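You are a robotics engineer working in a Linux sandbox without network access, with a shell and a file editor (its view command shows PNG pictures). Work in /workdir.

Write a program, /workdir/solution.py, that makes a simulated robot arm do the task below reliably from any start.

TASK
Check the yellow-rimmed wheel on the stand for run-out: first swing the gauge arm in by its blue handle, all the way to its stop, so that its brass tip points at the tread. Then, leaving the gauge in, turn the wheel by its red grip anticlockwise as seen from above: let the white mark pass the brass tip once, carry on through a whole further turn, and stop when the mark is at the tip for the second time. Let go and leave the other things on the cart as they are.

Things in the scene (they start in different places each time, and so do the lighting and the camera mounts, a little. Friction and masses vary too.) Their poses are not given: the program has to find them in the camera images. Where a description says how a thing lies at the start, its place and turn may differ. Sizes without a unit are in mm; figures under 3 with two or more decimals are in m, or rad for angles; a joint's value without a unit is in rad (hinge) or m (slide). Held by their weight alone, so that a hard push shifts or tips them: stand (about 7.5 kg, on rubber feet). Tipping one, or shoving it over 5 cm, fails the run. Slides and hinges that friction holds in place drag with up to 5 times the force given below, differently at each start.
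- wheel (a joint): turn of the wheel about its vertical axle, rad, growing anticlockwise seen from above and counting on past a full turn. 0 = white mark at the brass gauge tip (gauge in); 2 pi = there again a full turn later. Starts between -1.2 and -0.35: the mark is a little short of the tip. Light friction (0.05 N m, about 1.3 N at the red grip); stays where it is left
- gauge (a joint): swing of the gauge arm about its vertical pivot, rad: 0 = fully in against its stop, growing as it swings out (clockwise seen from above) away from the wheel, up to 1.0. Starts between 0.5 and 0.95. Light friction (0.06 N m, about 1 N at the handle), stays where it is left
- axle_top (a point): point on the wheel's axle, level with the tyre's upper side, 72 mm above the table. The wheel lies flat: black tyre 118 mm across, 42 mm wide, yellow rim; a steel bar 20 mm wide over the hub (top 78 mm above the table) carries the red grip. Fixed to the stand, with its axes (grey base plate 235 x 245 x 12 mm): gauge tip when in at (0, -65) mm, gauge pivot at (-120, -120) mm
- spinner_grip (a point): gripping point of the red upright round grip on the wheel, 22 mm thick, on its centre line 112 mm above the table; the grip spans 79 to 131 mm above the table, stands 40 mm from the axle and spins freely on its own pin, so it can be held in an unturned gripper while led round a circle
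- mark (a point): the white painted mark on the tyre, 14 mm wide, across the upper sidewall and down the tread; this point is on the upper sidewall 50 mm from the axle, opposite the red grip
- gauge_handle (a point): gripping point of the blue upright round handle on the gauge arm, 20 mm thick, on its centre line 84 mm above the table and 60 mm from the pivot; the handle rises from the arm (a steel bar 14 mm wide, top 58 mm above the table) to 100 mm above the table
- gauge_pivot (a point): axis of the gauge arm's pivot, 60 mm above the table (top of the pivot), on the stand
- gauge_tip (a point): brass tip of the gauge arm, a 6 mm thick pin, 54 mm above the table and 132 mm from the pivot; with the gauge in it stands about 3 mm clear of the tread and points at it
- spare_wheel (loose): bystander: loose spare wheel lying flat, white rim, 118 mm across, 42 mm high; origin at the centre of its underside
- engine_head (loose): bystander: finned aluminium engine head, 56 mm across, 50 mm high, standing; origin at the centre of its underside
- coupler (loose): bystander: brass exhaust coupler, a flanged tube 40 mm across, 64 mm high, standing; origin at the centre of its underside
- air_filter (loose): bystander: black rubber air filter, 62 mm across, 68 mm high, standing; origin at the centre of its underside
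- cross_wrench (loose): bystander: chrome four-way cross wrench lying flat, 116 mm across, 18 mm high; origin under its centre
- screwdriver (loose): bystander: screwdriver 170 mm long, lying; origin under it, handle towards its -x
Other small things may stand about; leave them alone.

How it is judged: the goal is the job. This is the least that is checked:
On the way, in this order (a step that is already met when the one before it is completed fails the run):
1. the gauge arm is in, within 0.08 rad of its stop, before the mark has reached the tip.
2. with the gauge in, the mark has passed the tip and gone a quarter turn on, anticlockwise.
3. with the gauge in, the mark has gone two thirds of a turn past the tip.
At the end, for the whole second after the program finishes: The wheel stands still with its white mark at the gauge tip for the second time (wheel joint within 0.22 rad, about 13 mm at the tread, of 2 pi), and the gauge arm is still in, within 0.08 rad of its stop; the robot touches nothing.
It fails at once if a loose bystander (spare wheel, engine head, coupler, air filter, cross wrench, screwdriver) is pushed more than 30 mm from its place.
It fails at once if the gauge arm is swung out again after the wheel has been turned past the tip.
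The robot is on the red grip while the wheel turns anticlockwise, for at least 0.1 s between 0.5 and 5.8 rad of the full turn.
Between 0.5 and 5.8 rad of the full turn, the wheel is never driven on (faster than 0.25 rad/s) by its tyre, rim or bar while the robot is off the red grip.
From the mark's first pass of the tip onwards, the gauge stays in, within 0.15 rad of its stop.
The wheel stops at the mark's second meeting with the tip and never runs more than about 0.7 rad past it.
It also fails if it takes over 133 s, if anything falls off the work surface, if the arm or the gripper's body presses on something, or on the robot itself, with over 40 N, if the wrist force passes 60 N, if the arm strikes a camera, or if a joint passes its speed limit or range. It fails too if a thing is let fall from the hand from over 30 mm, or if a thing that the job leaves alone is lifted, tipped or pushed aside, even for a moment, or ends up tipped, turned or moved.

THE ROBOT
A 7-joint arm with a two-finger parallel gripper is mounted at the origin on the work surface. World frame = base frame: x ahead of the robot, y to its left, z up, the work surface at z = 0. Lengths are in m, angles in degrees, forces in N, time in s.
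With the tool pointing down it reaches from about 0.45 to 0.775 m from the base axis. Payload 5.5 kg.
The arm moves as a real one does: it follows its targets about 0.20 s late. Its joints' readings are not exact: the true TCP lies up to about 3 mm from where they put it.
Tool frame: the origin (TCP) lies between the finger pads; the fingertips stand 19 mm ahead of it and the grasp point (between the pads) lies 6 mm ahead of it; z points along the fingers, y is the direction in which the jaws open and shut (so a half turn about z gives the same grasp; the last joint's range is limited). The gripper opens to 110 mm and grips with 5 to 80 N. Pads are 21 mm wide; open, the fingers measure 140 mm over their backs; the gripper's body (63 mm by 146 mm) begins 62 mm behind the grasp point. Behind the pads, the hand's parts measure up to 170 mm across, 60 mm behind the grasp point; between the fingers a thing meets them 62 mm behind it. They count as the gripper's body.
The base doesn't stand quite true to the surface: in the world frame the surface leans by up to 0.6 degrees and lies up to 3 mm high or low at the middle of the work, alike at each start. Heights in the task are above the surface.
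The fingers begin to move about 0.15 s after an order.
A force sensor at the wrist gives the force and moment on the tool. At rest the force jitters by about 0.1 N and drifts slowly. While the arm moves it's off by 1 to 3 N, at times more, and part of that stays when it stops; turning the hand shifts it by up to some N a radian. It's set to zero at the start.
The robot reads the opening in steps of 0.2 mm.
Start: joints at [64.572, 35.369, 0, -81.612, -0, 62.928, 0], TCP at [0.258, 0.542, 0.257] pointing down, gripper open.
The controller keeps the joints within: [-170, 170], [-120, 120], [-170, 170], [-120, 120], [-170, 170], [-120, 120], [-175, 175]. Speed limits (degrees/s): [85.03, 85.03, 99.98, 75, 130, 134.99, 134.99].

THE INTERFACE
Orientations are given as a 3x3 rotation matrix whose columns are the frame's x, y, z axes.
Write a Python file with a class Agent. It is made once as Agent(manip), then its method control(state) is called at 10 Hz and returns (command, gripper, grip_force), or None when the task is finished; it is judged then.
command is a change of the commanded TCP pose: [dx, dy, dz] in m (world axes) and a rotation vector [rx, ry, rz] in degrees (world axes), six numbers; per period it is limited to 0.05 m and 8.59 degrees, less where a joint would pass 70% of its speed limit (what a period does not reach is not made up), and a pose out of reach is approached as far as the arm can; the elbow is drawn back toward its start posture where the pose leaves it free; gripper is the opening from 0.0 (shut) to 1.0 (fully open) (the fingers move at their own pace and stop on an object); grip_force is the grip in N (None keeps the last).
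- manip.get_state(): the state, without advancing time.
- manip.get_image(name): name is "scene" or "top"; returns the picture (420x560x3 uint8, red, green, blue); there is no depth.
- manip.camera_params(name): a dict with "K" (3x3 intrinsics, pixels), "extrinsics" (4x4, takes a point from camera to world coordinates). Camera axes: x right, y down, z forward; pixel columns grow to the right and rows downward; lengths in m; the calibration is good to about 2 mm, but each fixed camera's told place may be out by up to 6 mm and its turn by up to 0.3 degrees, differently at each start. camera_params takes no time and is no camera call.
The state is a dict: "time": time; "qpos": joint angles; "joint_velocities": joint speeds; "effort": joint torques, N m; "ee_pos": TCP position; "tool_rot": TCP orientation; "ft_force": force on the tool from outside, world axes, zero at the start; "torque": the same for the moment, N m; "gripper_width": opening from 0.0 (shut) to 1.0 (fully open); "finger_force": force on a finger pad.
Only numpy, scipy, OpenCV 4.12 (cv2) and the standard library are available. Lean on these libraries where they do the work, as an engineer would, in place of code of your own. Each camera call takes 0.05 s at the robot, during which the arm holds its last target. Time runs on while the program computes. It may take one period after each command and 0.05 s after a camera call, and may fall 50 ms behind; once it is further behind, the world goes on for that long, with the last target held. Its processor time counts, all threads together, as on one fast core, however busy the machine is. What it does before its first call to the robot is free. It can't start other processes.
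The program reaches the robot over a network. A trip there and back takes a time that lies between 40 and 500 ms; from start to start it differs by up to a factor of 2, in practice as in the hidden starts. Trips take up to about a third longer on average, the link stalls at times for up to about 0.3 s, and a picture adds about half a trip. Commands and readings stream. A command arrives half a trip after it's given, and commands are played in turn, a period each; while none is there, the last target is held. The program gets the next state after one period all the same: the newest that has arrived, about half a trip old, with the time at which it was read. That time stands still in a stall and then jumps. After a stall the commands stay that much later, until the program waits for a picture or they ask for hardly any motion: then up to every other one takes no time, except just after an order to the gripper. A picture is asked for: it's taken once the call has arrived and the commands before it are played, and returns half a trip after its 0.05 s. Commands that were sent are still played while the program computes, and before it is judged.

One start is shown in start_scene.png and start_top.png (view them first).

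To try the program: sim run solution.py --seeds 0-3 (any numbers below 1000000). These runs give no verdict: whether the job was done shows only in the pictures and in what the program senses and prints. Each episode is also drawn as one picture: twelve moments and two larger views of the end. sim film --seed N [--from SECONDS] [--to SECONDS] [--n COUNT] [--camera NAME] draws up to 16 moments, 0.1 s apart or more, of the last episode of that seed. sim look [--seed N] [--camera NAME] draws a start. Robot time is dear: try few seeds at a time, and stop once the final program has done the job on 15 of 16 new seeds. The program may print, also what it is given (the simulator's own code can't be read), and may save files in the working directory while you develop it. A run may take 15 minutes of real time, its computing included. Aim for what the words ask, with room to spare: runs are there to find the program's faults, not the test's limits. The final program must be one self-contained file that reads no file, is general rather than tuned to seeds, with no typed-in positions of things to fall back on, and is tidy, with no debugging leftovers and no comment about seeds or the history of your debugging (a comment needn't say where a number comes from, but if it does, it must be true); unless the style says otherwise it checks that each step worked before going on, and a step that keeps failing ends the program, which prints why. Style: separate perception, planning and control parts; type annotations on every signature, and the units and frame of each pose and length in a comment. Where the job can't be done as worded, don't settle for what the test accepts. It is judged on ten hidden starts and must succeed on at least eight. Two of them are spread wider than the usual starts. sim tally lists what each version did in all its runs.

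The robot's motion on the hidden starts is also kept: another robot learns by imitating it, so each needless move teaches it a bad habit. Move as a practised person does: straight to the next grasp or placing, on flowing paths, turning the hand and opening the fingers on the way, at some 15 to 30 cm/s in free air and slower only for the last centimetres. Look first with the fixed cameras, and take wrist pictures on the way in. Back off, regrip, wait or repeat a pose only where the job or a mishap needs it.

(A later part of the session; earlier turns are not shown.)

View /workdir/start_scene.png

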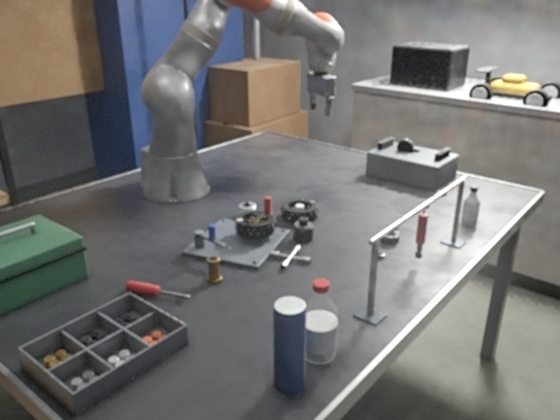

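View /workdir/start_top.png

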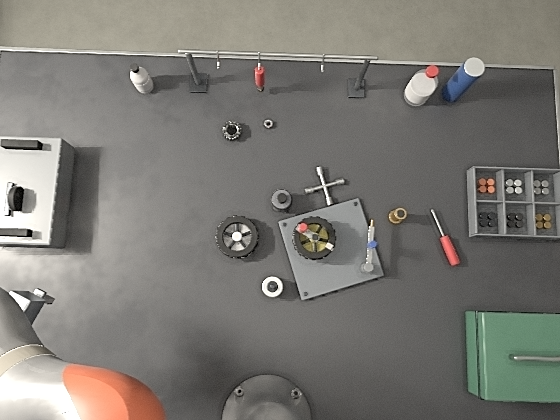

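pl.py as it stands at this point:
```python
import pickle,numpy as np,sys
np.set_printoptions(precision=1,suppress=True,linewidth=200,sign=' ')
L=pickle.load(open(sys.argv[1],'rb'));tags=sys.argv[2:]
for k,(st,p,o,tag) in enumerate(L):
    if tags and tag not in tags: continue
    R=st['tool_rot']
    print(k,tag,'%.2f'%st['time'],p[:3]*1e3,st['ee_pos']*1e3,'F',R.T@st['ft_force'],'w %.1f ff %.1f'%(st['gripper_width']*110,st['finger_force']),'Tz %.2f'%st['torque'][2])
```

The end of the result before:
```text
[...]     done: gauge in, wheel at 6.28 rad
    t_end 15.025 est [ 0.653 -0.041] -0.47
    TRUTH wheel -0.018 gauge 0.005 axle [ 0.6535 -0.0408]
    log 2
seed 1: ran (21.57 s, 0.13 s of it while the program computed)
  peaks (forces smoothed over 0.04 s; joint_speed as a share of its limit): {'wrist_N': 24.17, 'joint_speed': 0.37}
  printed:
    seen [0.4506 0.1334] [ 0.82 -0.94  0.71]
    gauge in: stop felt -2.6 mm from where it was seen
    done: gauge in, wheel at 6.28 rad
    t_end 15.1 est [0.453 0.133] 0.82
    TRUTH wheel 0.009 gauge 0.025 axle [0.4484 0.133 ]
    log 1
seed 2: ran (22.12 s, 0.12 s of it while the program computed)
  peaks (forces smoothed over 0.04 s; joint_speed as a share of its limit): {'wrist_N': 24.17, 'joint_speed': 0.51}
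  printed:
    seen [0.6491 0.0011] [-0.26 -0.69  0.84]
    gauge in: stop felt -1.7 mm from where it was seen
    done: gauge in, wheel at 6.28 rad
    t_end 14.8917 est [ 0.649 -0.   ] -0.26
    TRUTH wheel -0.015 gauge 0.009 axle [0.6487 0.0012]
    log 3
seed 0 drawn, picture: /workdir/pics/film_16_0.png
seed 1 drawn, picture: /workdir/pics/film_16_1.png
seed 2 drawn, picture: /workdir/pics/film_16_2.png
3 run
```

View /workdir/pics/film_16_1.png

```bash
cd /workdir; python3 pl.py data/log1.pkl | sed -n '26,200p'
```

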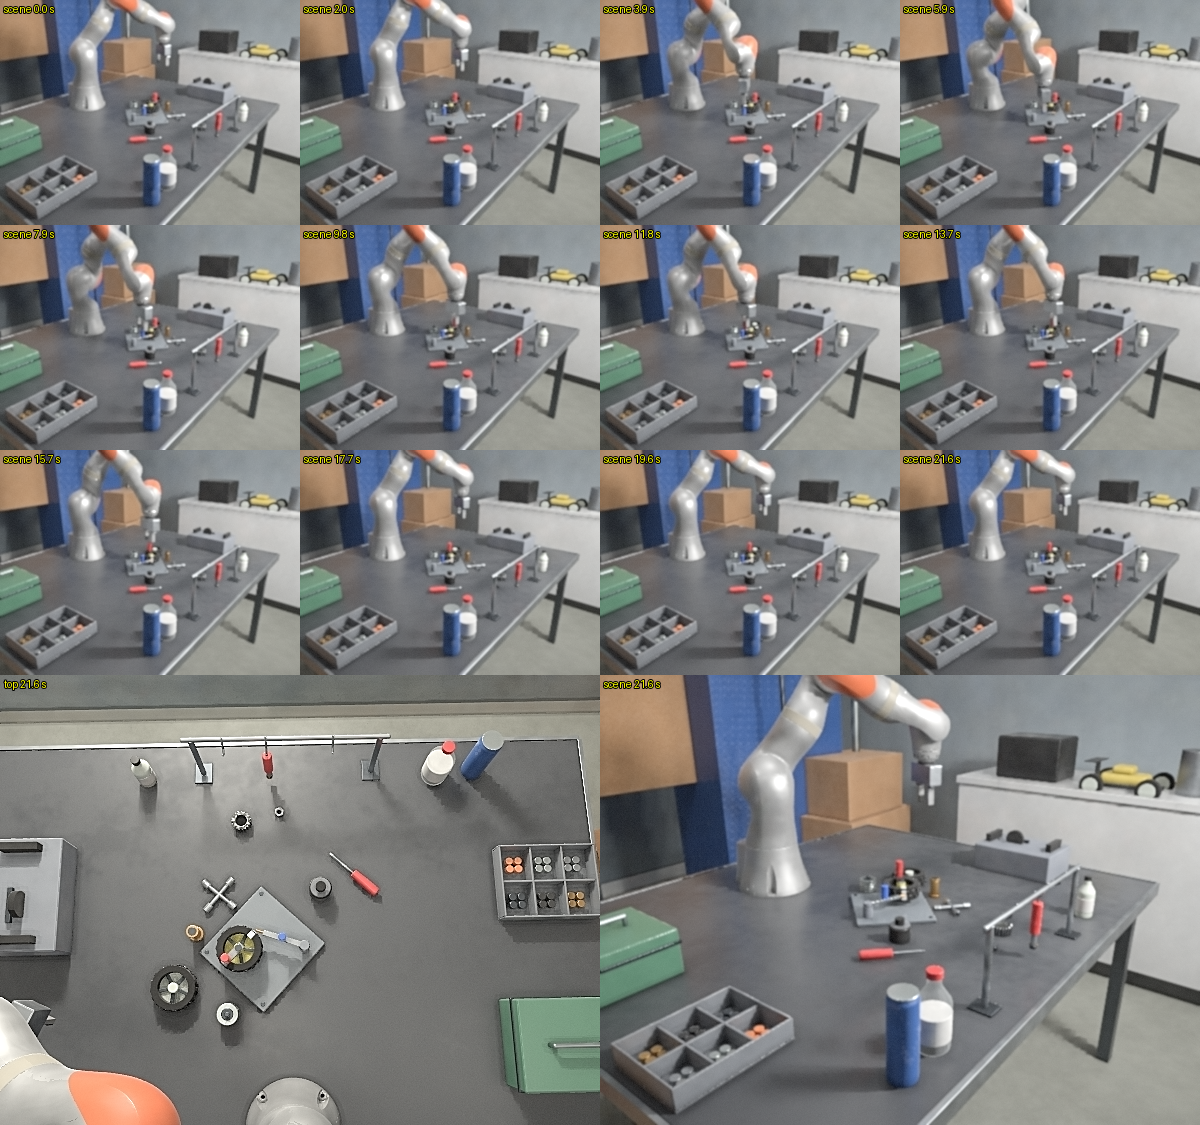

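```text
25 o 3.08 [505.1  -0.2 144.1] [ 420.8  187.2  199. ] F [ 0.3  0.2  1. ] w 55.9 ff 0.0 Tz -0.00
26 o 3.15 [507.2  -4.8 126.6] [ 427.9  171.8  196.6] F [-0.2 -0.  -0.6] w 55.9 ff 0.0 Tz -0.00
27 o 3.24 [507.5  -5.3 113. ] [ 437.5  150.6  193.1] F [-0.4  0.6  1.2] w 55.9 ff 0.0 Tz -0.01
28 o 3.41 [507.5  -5.3 102.9] [ 455.1  112.1  186.9] F [-0.4 -0.6 -0.2] w 55.9 ff 0.0 Tz -0.01
29 o 3.50 [507.5  -5.3  95.4] [ 464.8   90.9  183.5] F [ 0.5  0.6  0.4] w 55.9 ff 0.0 Tz -0.00
30 o 3.57 [507.5  -5.3  89.8] [ 471.9   75.5  181. ] F [ 0.9  0.5  1.4] w 55.9 ff 0.0 Tz 0.01
31 o 3.67 [507.5  -5.3  87. ] [ 482.4   52.5  176.8] F [ 0.4  0.6  0.4] w 55.9 ff 0.0 Tz -0.00
32 c 3.77 [507.5  -5.3  87. ] [ 492.4   30.7  169.8] F [-0.4 -0.6 -0.9] w 55.9 ff 0.0 Tz -0.01
33 c 3.90 [507.5  -5.3  87. ] [ 501.8    9.2  152.9] F [ 0.9 -1.2  0.1] w 55.9 ff 0.0 Tz 0.00
34 c 4.00 [507.5  -5.3  87. ] [ 505.2    0.9  138.1] F [ 0.4 -0.7  1. ] w 55.9 ff 0.0 Tz -0.00
35 c 4.11 [507.5  -5.3  87. ] [506.7  -3.  123.7] F [-0.3 -0.5  0.9] w 55.9 ff 0.0 Tz 0.00
36 c 4.20 [507.5  -5.3  87. ] [507.2  -4.4 114. ] F [ 0.4 -0.4  0.4] w 55.9 ff 0.0 Tz 0.00
37 c 4.23 [507.5  -5.3  87. ] [507.3  -4.6 111. ] F [ 0.1 -0.5  0.9] w 55.9 ff 0.0 Tz -0.00
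38 c 4.33 [507.5  -5.3  87. ] [507.4  -5.  103.3] F [ 0.3 -0.   0.2] w 55.9 ff 0.0 Tz -0.00
39 c 4.40 [507.5  -5.3  87. ] [507.4  -5.2  99.4] F [ 0.1  0.2  0.1] w 55.9 ff 0.0 Tz 0.00
40 c 4.60 [507.5  -5.3  87. ] [507.4  -5.3  94.1] F [-0.1 -0.1  0.1] w 30.2 ff 0.0 Tz -0.00
41 c 4.70 [507.   -4.5  87. ] [507.6  -5.3  93.6] F [  1.7   0.6 -12.7] w 19.8 ff 8.0 Tz 0.05
42 c 4.81 [505.4  -2.1  87. ] [507.7  -5.3  93.5] F [  2.5   0.9 -16.3] w 19.8 ff 8.0 Tz 0.03
43 c 4.88 [ 502.5    1.7   87. ] [507.7  -5.3  93.4] F [  2.6   1.  -16.9] w 19.8 ff 8.0 Tz 0.02
44 c 4.98 [ 498.2    6.5   87. ] [507.7  -5.3  93.4] F [  2.8   0.9 -17. ] w 19.8 ff 8.0 Tz 0.01
45 c 5.10 [ 493.1   11.    87. ] [507.7  -5.3  93.4] F [  2.6   1.2 -17.1] w 19.8 ff 8.0 Tz 0.02
46 c 5.20 [ 487.6   14.8   87. ] [507.7  -5.3  93.4] F [  2.7   1.1 -17.4] w 19.8 ff 8.0 Tz 0.01
47 c 5.30 [ 483.1   17.3   87. ] [507.7  -5.3  93.4] F [  2.8   0.9 -17.4] w 19.8 ff 8.0 Tz 0.02
48 c 5.41 [ 480.    18.8   87. ] [507.6  -5.2  93.4] F [  3.1  -1.5 -16.2] w 19.8 ff 8.0 Tz -0.05
49 c 5.51 [ 477.9   19.7   87. ] [507.   -4.3  93.4] F [  3.2  -1.7 -15.7] w 19.8 ff 8.0 Tz -0.05
50 c 5.59 [ 476.4   20.2   87. ] [505.7  -2.6  93.3] F [  3.8  -1.3 -16.6] w 19.8 ff 8.0 Tz -0.06
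51 c 5.70 [ 475.    20.7   87. ] [ 503.     0.7   93.2] F [  6.1  -1.8 -15.9] w 19.8 ff 8.0 Tz -0.05
52 c 5.78 [ 473.6   21.2   87. ] [ 500.2    3.6   93.2] F [  6.4  -1.3 -15.6] w 19.8 ff 8.0 Tz -0.04
53 c 5.86 [ 472.4   21.6   87. ] [ 496.5    7.    93.1] F [  7.9  -2.3 -14.6] w 19.8 ff 8.0 Tz -0.03
54 c 6.00 [ 471.7   21.8   87. ] [ 489.5   12.3   93.1] F [ 12.8  -1.6 -12.6] w 19.8 ff 8.0 Tz -0.02
55 c 6.10 [ 471.2   22.    87. ] [ 485.   15.   93.] F [13.  -1.4 -9.1] w 19.8 ff 8.0 Tz -0.02
56 c 6.21 [ 470.8   22.1   87. ] [ 481.5   16.8   93. ] F [14.3 -1.6 -6.3] w 19.8 ff 8.0 Tz -0.02
57 c 6.31 [ 470.5   22.2   87. ] [ 479.2   17.9   93. ] F [15.6 -2.  -4.5] w 19.8 ff 8.0 Tz -0.03
58 c 6.41 [ 470.1   22.4   87. ] [ 477.4   18.7   93. ] F [ 15.1 -10.2  -0.6] w 19.8 ff 8.0 Tz -0.08
59 c 6.48 [ 469.7   22.5   87. ] [ 477.    19.    93.1] F [ 14.9 -16.6   5.6] w 20.2 ff 8.0 Tz -0.12
60 o 6.61 [ 469.7   22.5   87. ] [ 475.3   19.6   93.1] F [ 16.3 -16.    4.8] w 24.0 ff 8.0 Tz -0.17
61 o 6.69 [ 469.7   22.5   87. ] [ 474.2   20.    93.1] F [ 16.6 -15.9   4.2] w 26.2 ff 8.0 Tz -0.20
62 o 6.78 [ 469.7   22.5   89.7] [ 473.3   20.2   93.1] F [ 17.2 -15.9   4.7] w 28.0 ff 8.0 Tz -0.23
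63 o 6.88 [ 469.7   22.5   97.8] [ 472.6   20.5   93.1] F [ 17.2 -16.1   4.6] w 29.5 ff 8.0 Tz -0.24
64 o 6.98 [ 469.7   22.5  111.4] [ 472.    20.7   93.1] F [ 17.4 -16.    4.6] w 30.9 ff 8.0 Tz -0.24
65 o 7.08 [ 469.6   23.6  130.2] [ 471.6   20.9   93.1] F [ 16.8 -16.2   4.3] w 31.7 ff 8.0 Tz -0.25
66 o 7.20 [ 468.8   34.2  151.2] [ 471.1   21.    93.1] F [ 16.9 -16.    4.6] w 32.6 ff 8.0 Tz -0.26
67 o 7.31 [ 467.    56.2  161.2] [ 470.7   21.1   93.1] F [ 16.8 -16.    4.3] w 33.5 ff 8.0 Tz -0.27
68 o 7.38 [ 465.1   80.8  162. ] [ 470.1   21.9   93.1] F [-0.4  0.8 -0.1] w 42.6 ff 0.0 Tz 0.00
69 o 7.49 [ 463.1  105.4  162. ] [ 469.8   22.4   93.2] F [-0.  -0.   0.3] w 54.6 ff 0.0 Tz -0.00
70 o 7.59 [ 461.2  130.   162. ] [ 469.7   22.5   94.9] F [ 0.1  0.1  1. ] w 55.9 ff 0.0 Tz 0.00
71 o 7.70 [ 459.5  151.   157.7] [ 469.7   22.5  100.7] F [ 0.3 -0.   0.9] w 55.9 ff 0.0 Tz 0.00
72 o 7.78 [ 458.5  163.9  147.8] [ 469.7   22.5  107.8] F [ 0.4 -0.1  0.7] w 55.9 ff 0.0 Tz -0.00
73 o 7.88 [ 458.   169.6  136.9] [ 469.8   23.4  121.5] F [ 0.7 -0.3  1.2] w 55.9 ff 0.0 Tz 0.00
74 o 7.98 [ 457.9  171.6  127.8] [ 469.7   29.3  140. ] F [ 1.9 -0.5 -1.7] w 55.9 ff 0.0 Tz -0.00
75 o 8.09 [ 457.8  172.2  120.9] [ 468.8   44.2  155.1] F [ 1.  -0.3 -1.7] w 55.9 ff 0.0 Tz 0.00
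76 o 8.18 [ 457.8  172.3  115.6] [ 467.6   60.5  161.7] F [ 0.8 -0.3 -1.3] w 55.9 ff 0.0 Tz 0.00
77 o 8.30 [ 457.8  172.3  113. ] [ 465.4   88.7  166. ] F [-0.6  1.  -1.2] w 55.9 ff 0.0 Tz -0.00
78 c 8.40 [ 457.8  172.3  113. ] [ 463.6  112.2  166.8] F [-0.5 -0.6 -1.2] w 55.9 ff 0.0 Tz 0.01
79 c 8.48 [ 457.8  172.3  113. ] [ 462.1  130.6  165.2] F [-1.8  0.2 -0.3] w 55.9 ff 0.0 Tz 0.00
80 c 8.61 [ 457.8  172.3  113. ] [ 460.1  151.8  157.7] F [-2.2  0.8 -0. ] w 55.9 ff 0.0 Tz 0.00
81 c 8.70 [ 457.8  172.3  113. ] [ 459.1  161.4  149.7] F [-1.1  0.4  0.5] w 55.9 ff 0.0 Tz -0.00
82 c 8.80 [ 457.8  172.3  113. ] [ 458.4  167.4  140.8] F [-0.5  0.1  0.3] w 55.9 ff 0.0 Tz 0.00
83 c 8.88 [ 457.8  172.3  113. ] [ 458.2  169.7  134.7] F [-0.2  0.2  0.2] w 55.9 ff 0.0 Tz -0.00
84 c 9.00 [ 457.8  172.3  113. ] [ 457.9  171.5  126.6] F [-0.   0.   0.7] w 55.9 ff 0.0 Tz -0.00
85 c 9.06 [ 457.8  172.3  113. ] [ 457.9  171.8  123.9] F [-0.2 -0.5  0.9] w 55.9 ff 0.0 Tz -0.00
86 c 9.15 [ 457.8  172.3  113. ] [ 457.8  172.1  121.2] F [-0.2 -0.1  0. ] w 54.4 ff 0.0 Tz 0.00
87 c 9.28 [ 456.8  172.5  113. ] [ 457.9  172.2  119.7] F [  0.1   0.7 -13.4] w 21.8 ff 10.0 Tz -0.00
88 c 9.38 [ 454.   172.8  113. ] [ 458.   172.3  119.6] F [  2.6   2.1 -19.7] w 21.8 ff 10.0 Tz -0.01
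89 c 9.48 [ 449.2  172.9  113. ] [ 458.   172.3  119.5] F [  2.4   1.9 -21.4] w 21.8 ff 10.0 Tz -0.01
90 c 9.58 [ 442.4  171.9  113. ] [ 458.1  172.3  119.5] F [  2.3   1.6 -19.9] w 21.8 ff 10.0 Tz -0.00
91 c 9.68 [ 435.   169.1  113. ] [ 458.1  172.3  119.4] F [  2.3   1.7 -20.8] w 21.8 ff 10.0 Tz -0.00
92 c 9.80 [ 428.3  164.9  113. ] [ 458.1  172.3  119.4] F [  2.5   1.9 -21.1] w 21.8 ff 10.0 Tz -0.01
93 c 9.88 [ 422.4  159.5  113. ] [ 458.1  172.3  119.4] F [  2.3   1.8 -21.1] w 21.8 ff 10.0 Tz -0.00
94 c 9.97 [ 417.8  153.   113. ] [ 458.   172.3  119.4] F [  2.3   1.1 -20.8] w 21.8 ff 10.0 Tz -0.00
95 c 10.11 [ 414.5  145.8  113. ] [ 457.5  172.4  119.5] F [  2.4  -4.  -18.5] w 21.8 ff 10.0 Tz 0.01
96 c 10.19 [ 412.7  138.   113. ] [ 455.9  172.5  119.5] F [  2.8  -4.7 -18.3] w 21.8 ff 10.0 Tz 0.01
97 c 10.29 [ 412.4  130.1  113. ] [ 452.5  172.6  119.5] F [  3.7  -6.1 -18.4] w 21.5 ff 10.0 Tz 0.01
98 c 10.39 [ 413.7  122.2  113. ] [ 447.4  172.1  119.5] F [  2.9  -5.9 -18.7] w 21.5 ff 10.0 Tz 0.02
99 c 10.49 [ 416.4  114.7  113. ] [ 441.2  170.5  119.5] F [  1.1  -5.9 -19.2] w 21.5 ff 10.0 Tz 0.02
100 c 10.57 [ 420.6  108.   113. ] [ 435.7  168.   119.5] F [ -0.4  -4.7 -19.5] w 21.8 ff 10.0 Tz 0.02
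101 c 10.67 [ 426.   102.1  113. ] [ 430.   164.4  119.5] F [ -1.4  -3.7 -20.2] w 21.8 ff 10.0 Tz 0.01
102 c 10.77 [ 432.4   97.4  113. ] [ 424.4  159.2  119.6] F [ -3.1  -2.2 -18.5] w 21.8 ff 10.0 Tz 0.01
103 c 10.85 [ 439.6   94.1  113. ] [ 420.4  154.1  119.5] F [ -3.9  -0.1 -21.9] w 21.8 ff 10.0 Tz -0.00
104 c 11.01 [ 447.4   92.2  113. ] [ 415.4  142.9  119.4] F [ -3.    2.  -19.4] w 21.8 ff 10.0 Tz 0.00
105 c 11.11 [ 455.3   91.9  113. ] [ 414.1  135.3  119.4] F [ -2.6   3.2 -22. ] w 21.8 ff 10.0 Tz -0.01
106 c 11.20 [ 463.2   93.1  113. ] [ 414.2  128.2  119.4] F [ -2.1   3.9 -21.1] w 21.8 ff 10.0 Tz -0.01
107 c 11.29 [ 470.7   95.8  113. ] [ 415.6  121.2  119.4] F [ -1.3   4.2 -22.2] w 21.8 ff 10.0 Tz -0.00
108 c 11.30 [ 477.5   99.9  113. ] [ 415.8  120.6  119.4] F [ -1.3   4.7 -22.2] w 21.8 ff 10.0 Tz -0.01
109 c 11.40 [ 483.4  105.3  113. ] [ 418.7  113.5  119.3] F [  0.7   4.7 -22.5] w 21.8 ff 10.0 Tz -0.01
110 c 11.57 [ 488.1  111.7  113. ] [ 426.6  103.3  119.3] F [  3.1   4.9 -18.6] w 21.8 ff 10.0 Tz -0.01
111 c 11.67 [ 491.5  118.9  113. ] [ 432.7   98.6  119.2] F [  5.5   4.6 -18.6] w 21.8 ff 10.0 Tz -0.01
112 c 11.80 [ 493.4  126.7  113. ] [ 442.1   94.4  119.2] F [  7.    2.9 -17.5] w 21.8 ff 10.0 Tz -0.00
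113 c 11.88 [ 493.8  134.6  113. ] [ 447.8   93.1  119.2] F [  8.5   2.1 -16.9] w 21.8 ff 10.0 Tz 0.00
114 c 11.97 [ 492.6  142.5  113. ] [ 455.6   92.7  119.2] F [ 10.3  -0.8 -14.6] w 21.8 ff 10.0 Tz 0.00
115 c 12.07 [ 489.9  150.   113. ] [ 463.4   93.8  119.2] F [  8.9  -2.7 -11.2] w 21.8 ff 10.0 Tz 0.01
116 c 12.21 [ 485.8  156.8  113. ] [ 473.1   97.6  119.2] F [ 8.6 -5.  -9.4] w 21.8 ff 10.0 Tz 0.02
117 c 12.26 [ 480.5  162.7  113. ] [ 476.4   99.7  119.2] F [ 7.7 -5.8 -7.7] w 21.5 ff 10.0 Tz 0.02
118 c 12.39 [ 474.1  167.5  113. ] [ 484.2  106.7  119.2] F [ 6.9 -9.  -4.7] w 21.5 ff 10.0 Tz 0.02
119 c 12.47 [ 466.9  170.9  113. ] [ 488.   112.   119.2] F [ 5.4 -9.2 -3.1] w 21.8 ff 10.0 Tz 0.02
120 c 12.57 [ 459.2  172.9  113. ] [ 491.3  119.1  119.2] F [  3.1 -10.6  -2.2] w 21.8 ff 10.0 Tz 0.03
121 c 12.68 [ 451.3  173.3  113. ] [ 493.2  126.8  119.2] F [  0.9 -10.7  -1.6] w 21.8 ff 10.0 Tz 0.02
122 c 12.78 [ 443.4  172.2  113. ] [ 493.5  135.3  119.2] F [ -0.6 -10.1  -0.4] w 21.8 ff 10.0 Tz 0.02
123 c 12.89 [ 436.   169.3  113. ] [ 492.   143.7  119.3] F [-2.7 -9.6 -0.4] w 21.5 ff 10.0 Tz 0.03
124 c 12.99 [ 430.2  165.8  113. ] [ 489.   151.   119.3] F [-3.4 -8.6 -1.2] w 21.5 ff 10.0 Tz 0.02
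125 c 13.10 [ 426.6  162.7  113. ] [ 484.2  158.1  119.2] F [-4.1 -5.5 -1.9] w 21.5 ff 10.0 Tz 0.02
126 c 13.19 [ 424.6  160.7  113. ] [ 479.1  163.2  119.2] F [-3.5 -4.4 -3.4] w 21.8 ff 10.0 Tz 0.01
127 c 13.28 [ 423.9  159.9  113. ] [ 473.2  167.2  119.2] F [-3.2 -4.1 -4.5] w 21.8 ff 10.0 Tz 0.01
128 c 13.38 [ 423.9  159.9  113. ] [ 466.1  170.4  119.2] F [-1.9 -3.  -5.7] w 21.8 ff 10.0 Tz 0.01
129 c 13.49 [ 423.9  159.9  113. ] [ 457.9  172.1  119.2] F [-0.2 -2.8 -7.4] w 21.8 ff 10.0 Tz 0.01
130 o 13.61 [ 423.9  159.9  113. ] [ 448.9  172.   119.3] F [-0.  -3.8 -8.4] w 21.8 ff 10.0 Tz 0.01
131 o 13.66 [ 423.9  159.9  113. ] [ 445.2  171.3  119.3] F [-0.7 -4.  -9. ] w 21.8 ff 10.0 Tz 0.01
132 o 13.76 [ 423.9  159.9  115.7] [ 438.3  169.1  119.3] F [-1.2 -3.4 -9.9] w 21.8 ff 10.0 Tz 0.01
133 o 13.88 [ 423.9  159.9  123.9] [ 432.   165.7  119.3] F [ -0.5  -4.2 -10.4] w 21.8 ff 10.0 Tz 0.02
134 o 14.01 [ 423.9  159.9  137.5] [ 427.6  162.5  119.3] F [  0.3  -5.7 -10.2] w 21.5 ff 10.0 Tz 0.01
135 o 14.10 [ 423.9  159.9  151.1] [ 426.   161.2  119.3] F [  0.2  -6.3 -10.1] w 21.5 ff 10.0 Tz 0.02
136 o 14.21 [ 423.9  159.9  159.3] [ 425.2  160.4  119.4] F [  0.5  -7.6 -10.6] w 21.5 ff 10.0 Tz 0.02
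137 o 14.31 [ 423.9  159.9  162. ] [ 424.9  160.1  119.4] F [  0.4  -7.9 -10.3] w 21.5 ff 10.0 Tz 0.03
138 o 14.41 [ 423.9  159.9  162. ] [ 424.1  160.   119.1] F [-0.2  0.4  0.2] w 38.6 ff 0.0 Tz 0.00
139 o 14.51 [ 423.9  159.9  162. ] [ 423.9  159.9  119.4] F [-0.4  0.1  0.6] w 53.9 ff 0.0 Tz -0.00
140 o 14.59 [ 423.9  159.9  162. ] [ 423.8  159.9  121. ] F [-0.3  0.   1. ] w 55.7 ff 0.0 Tz 0.00
141 o 14.69 [ 423.9  159.9  162. ] [ 423.8  159.9  126.1] F [ 0.  -0.3  1.2] w 55.9 ff 0.0 Tz 0.01
142 o 14.78 [ 423.9  159.9  162. ] [ 423.9  159.9  133.7] F [-0.3 -0.7  1.1] w 55.9 ff 0.0 Tz 0.00
143 o 14.89 [ 423.9  159.9  162. ] [ 424.1  160.   146.8] F [ 0.1 -0.6 -0.6] w 55.9 ff 0.0 Tz -0.00
144 o 15.01 [ 423.9  159.9  162. ] [ 424.1  160.   158. ] F [ 0.5 -0.3 -1.2] w 55.9 ff 0.0 Tz 0.00
```

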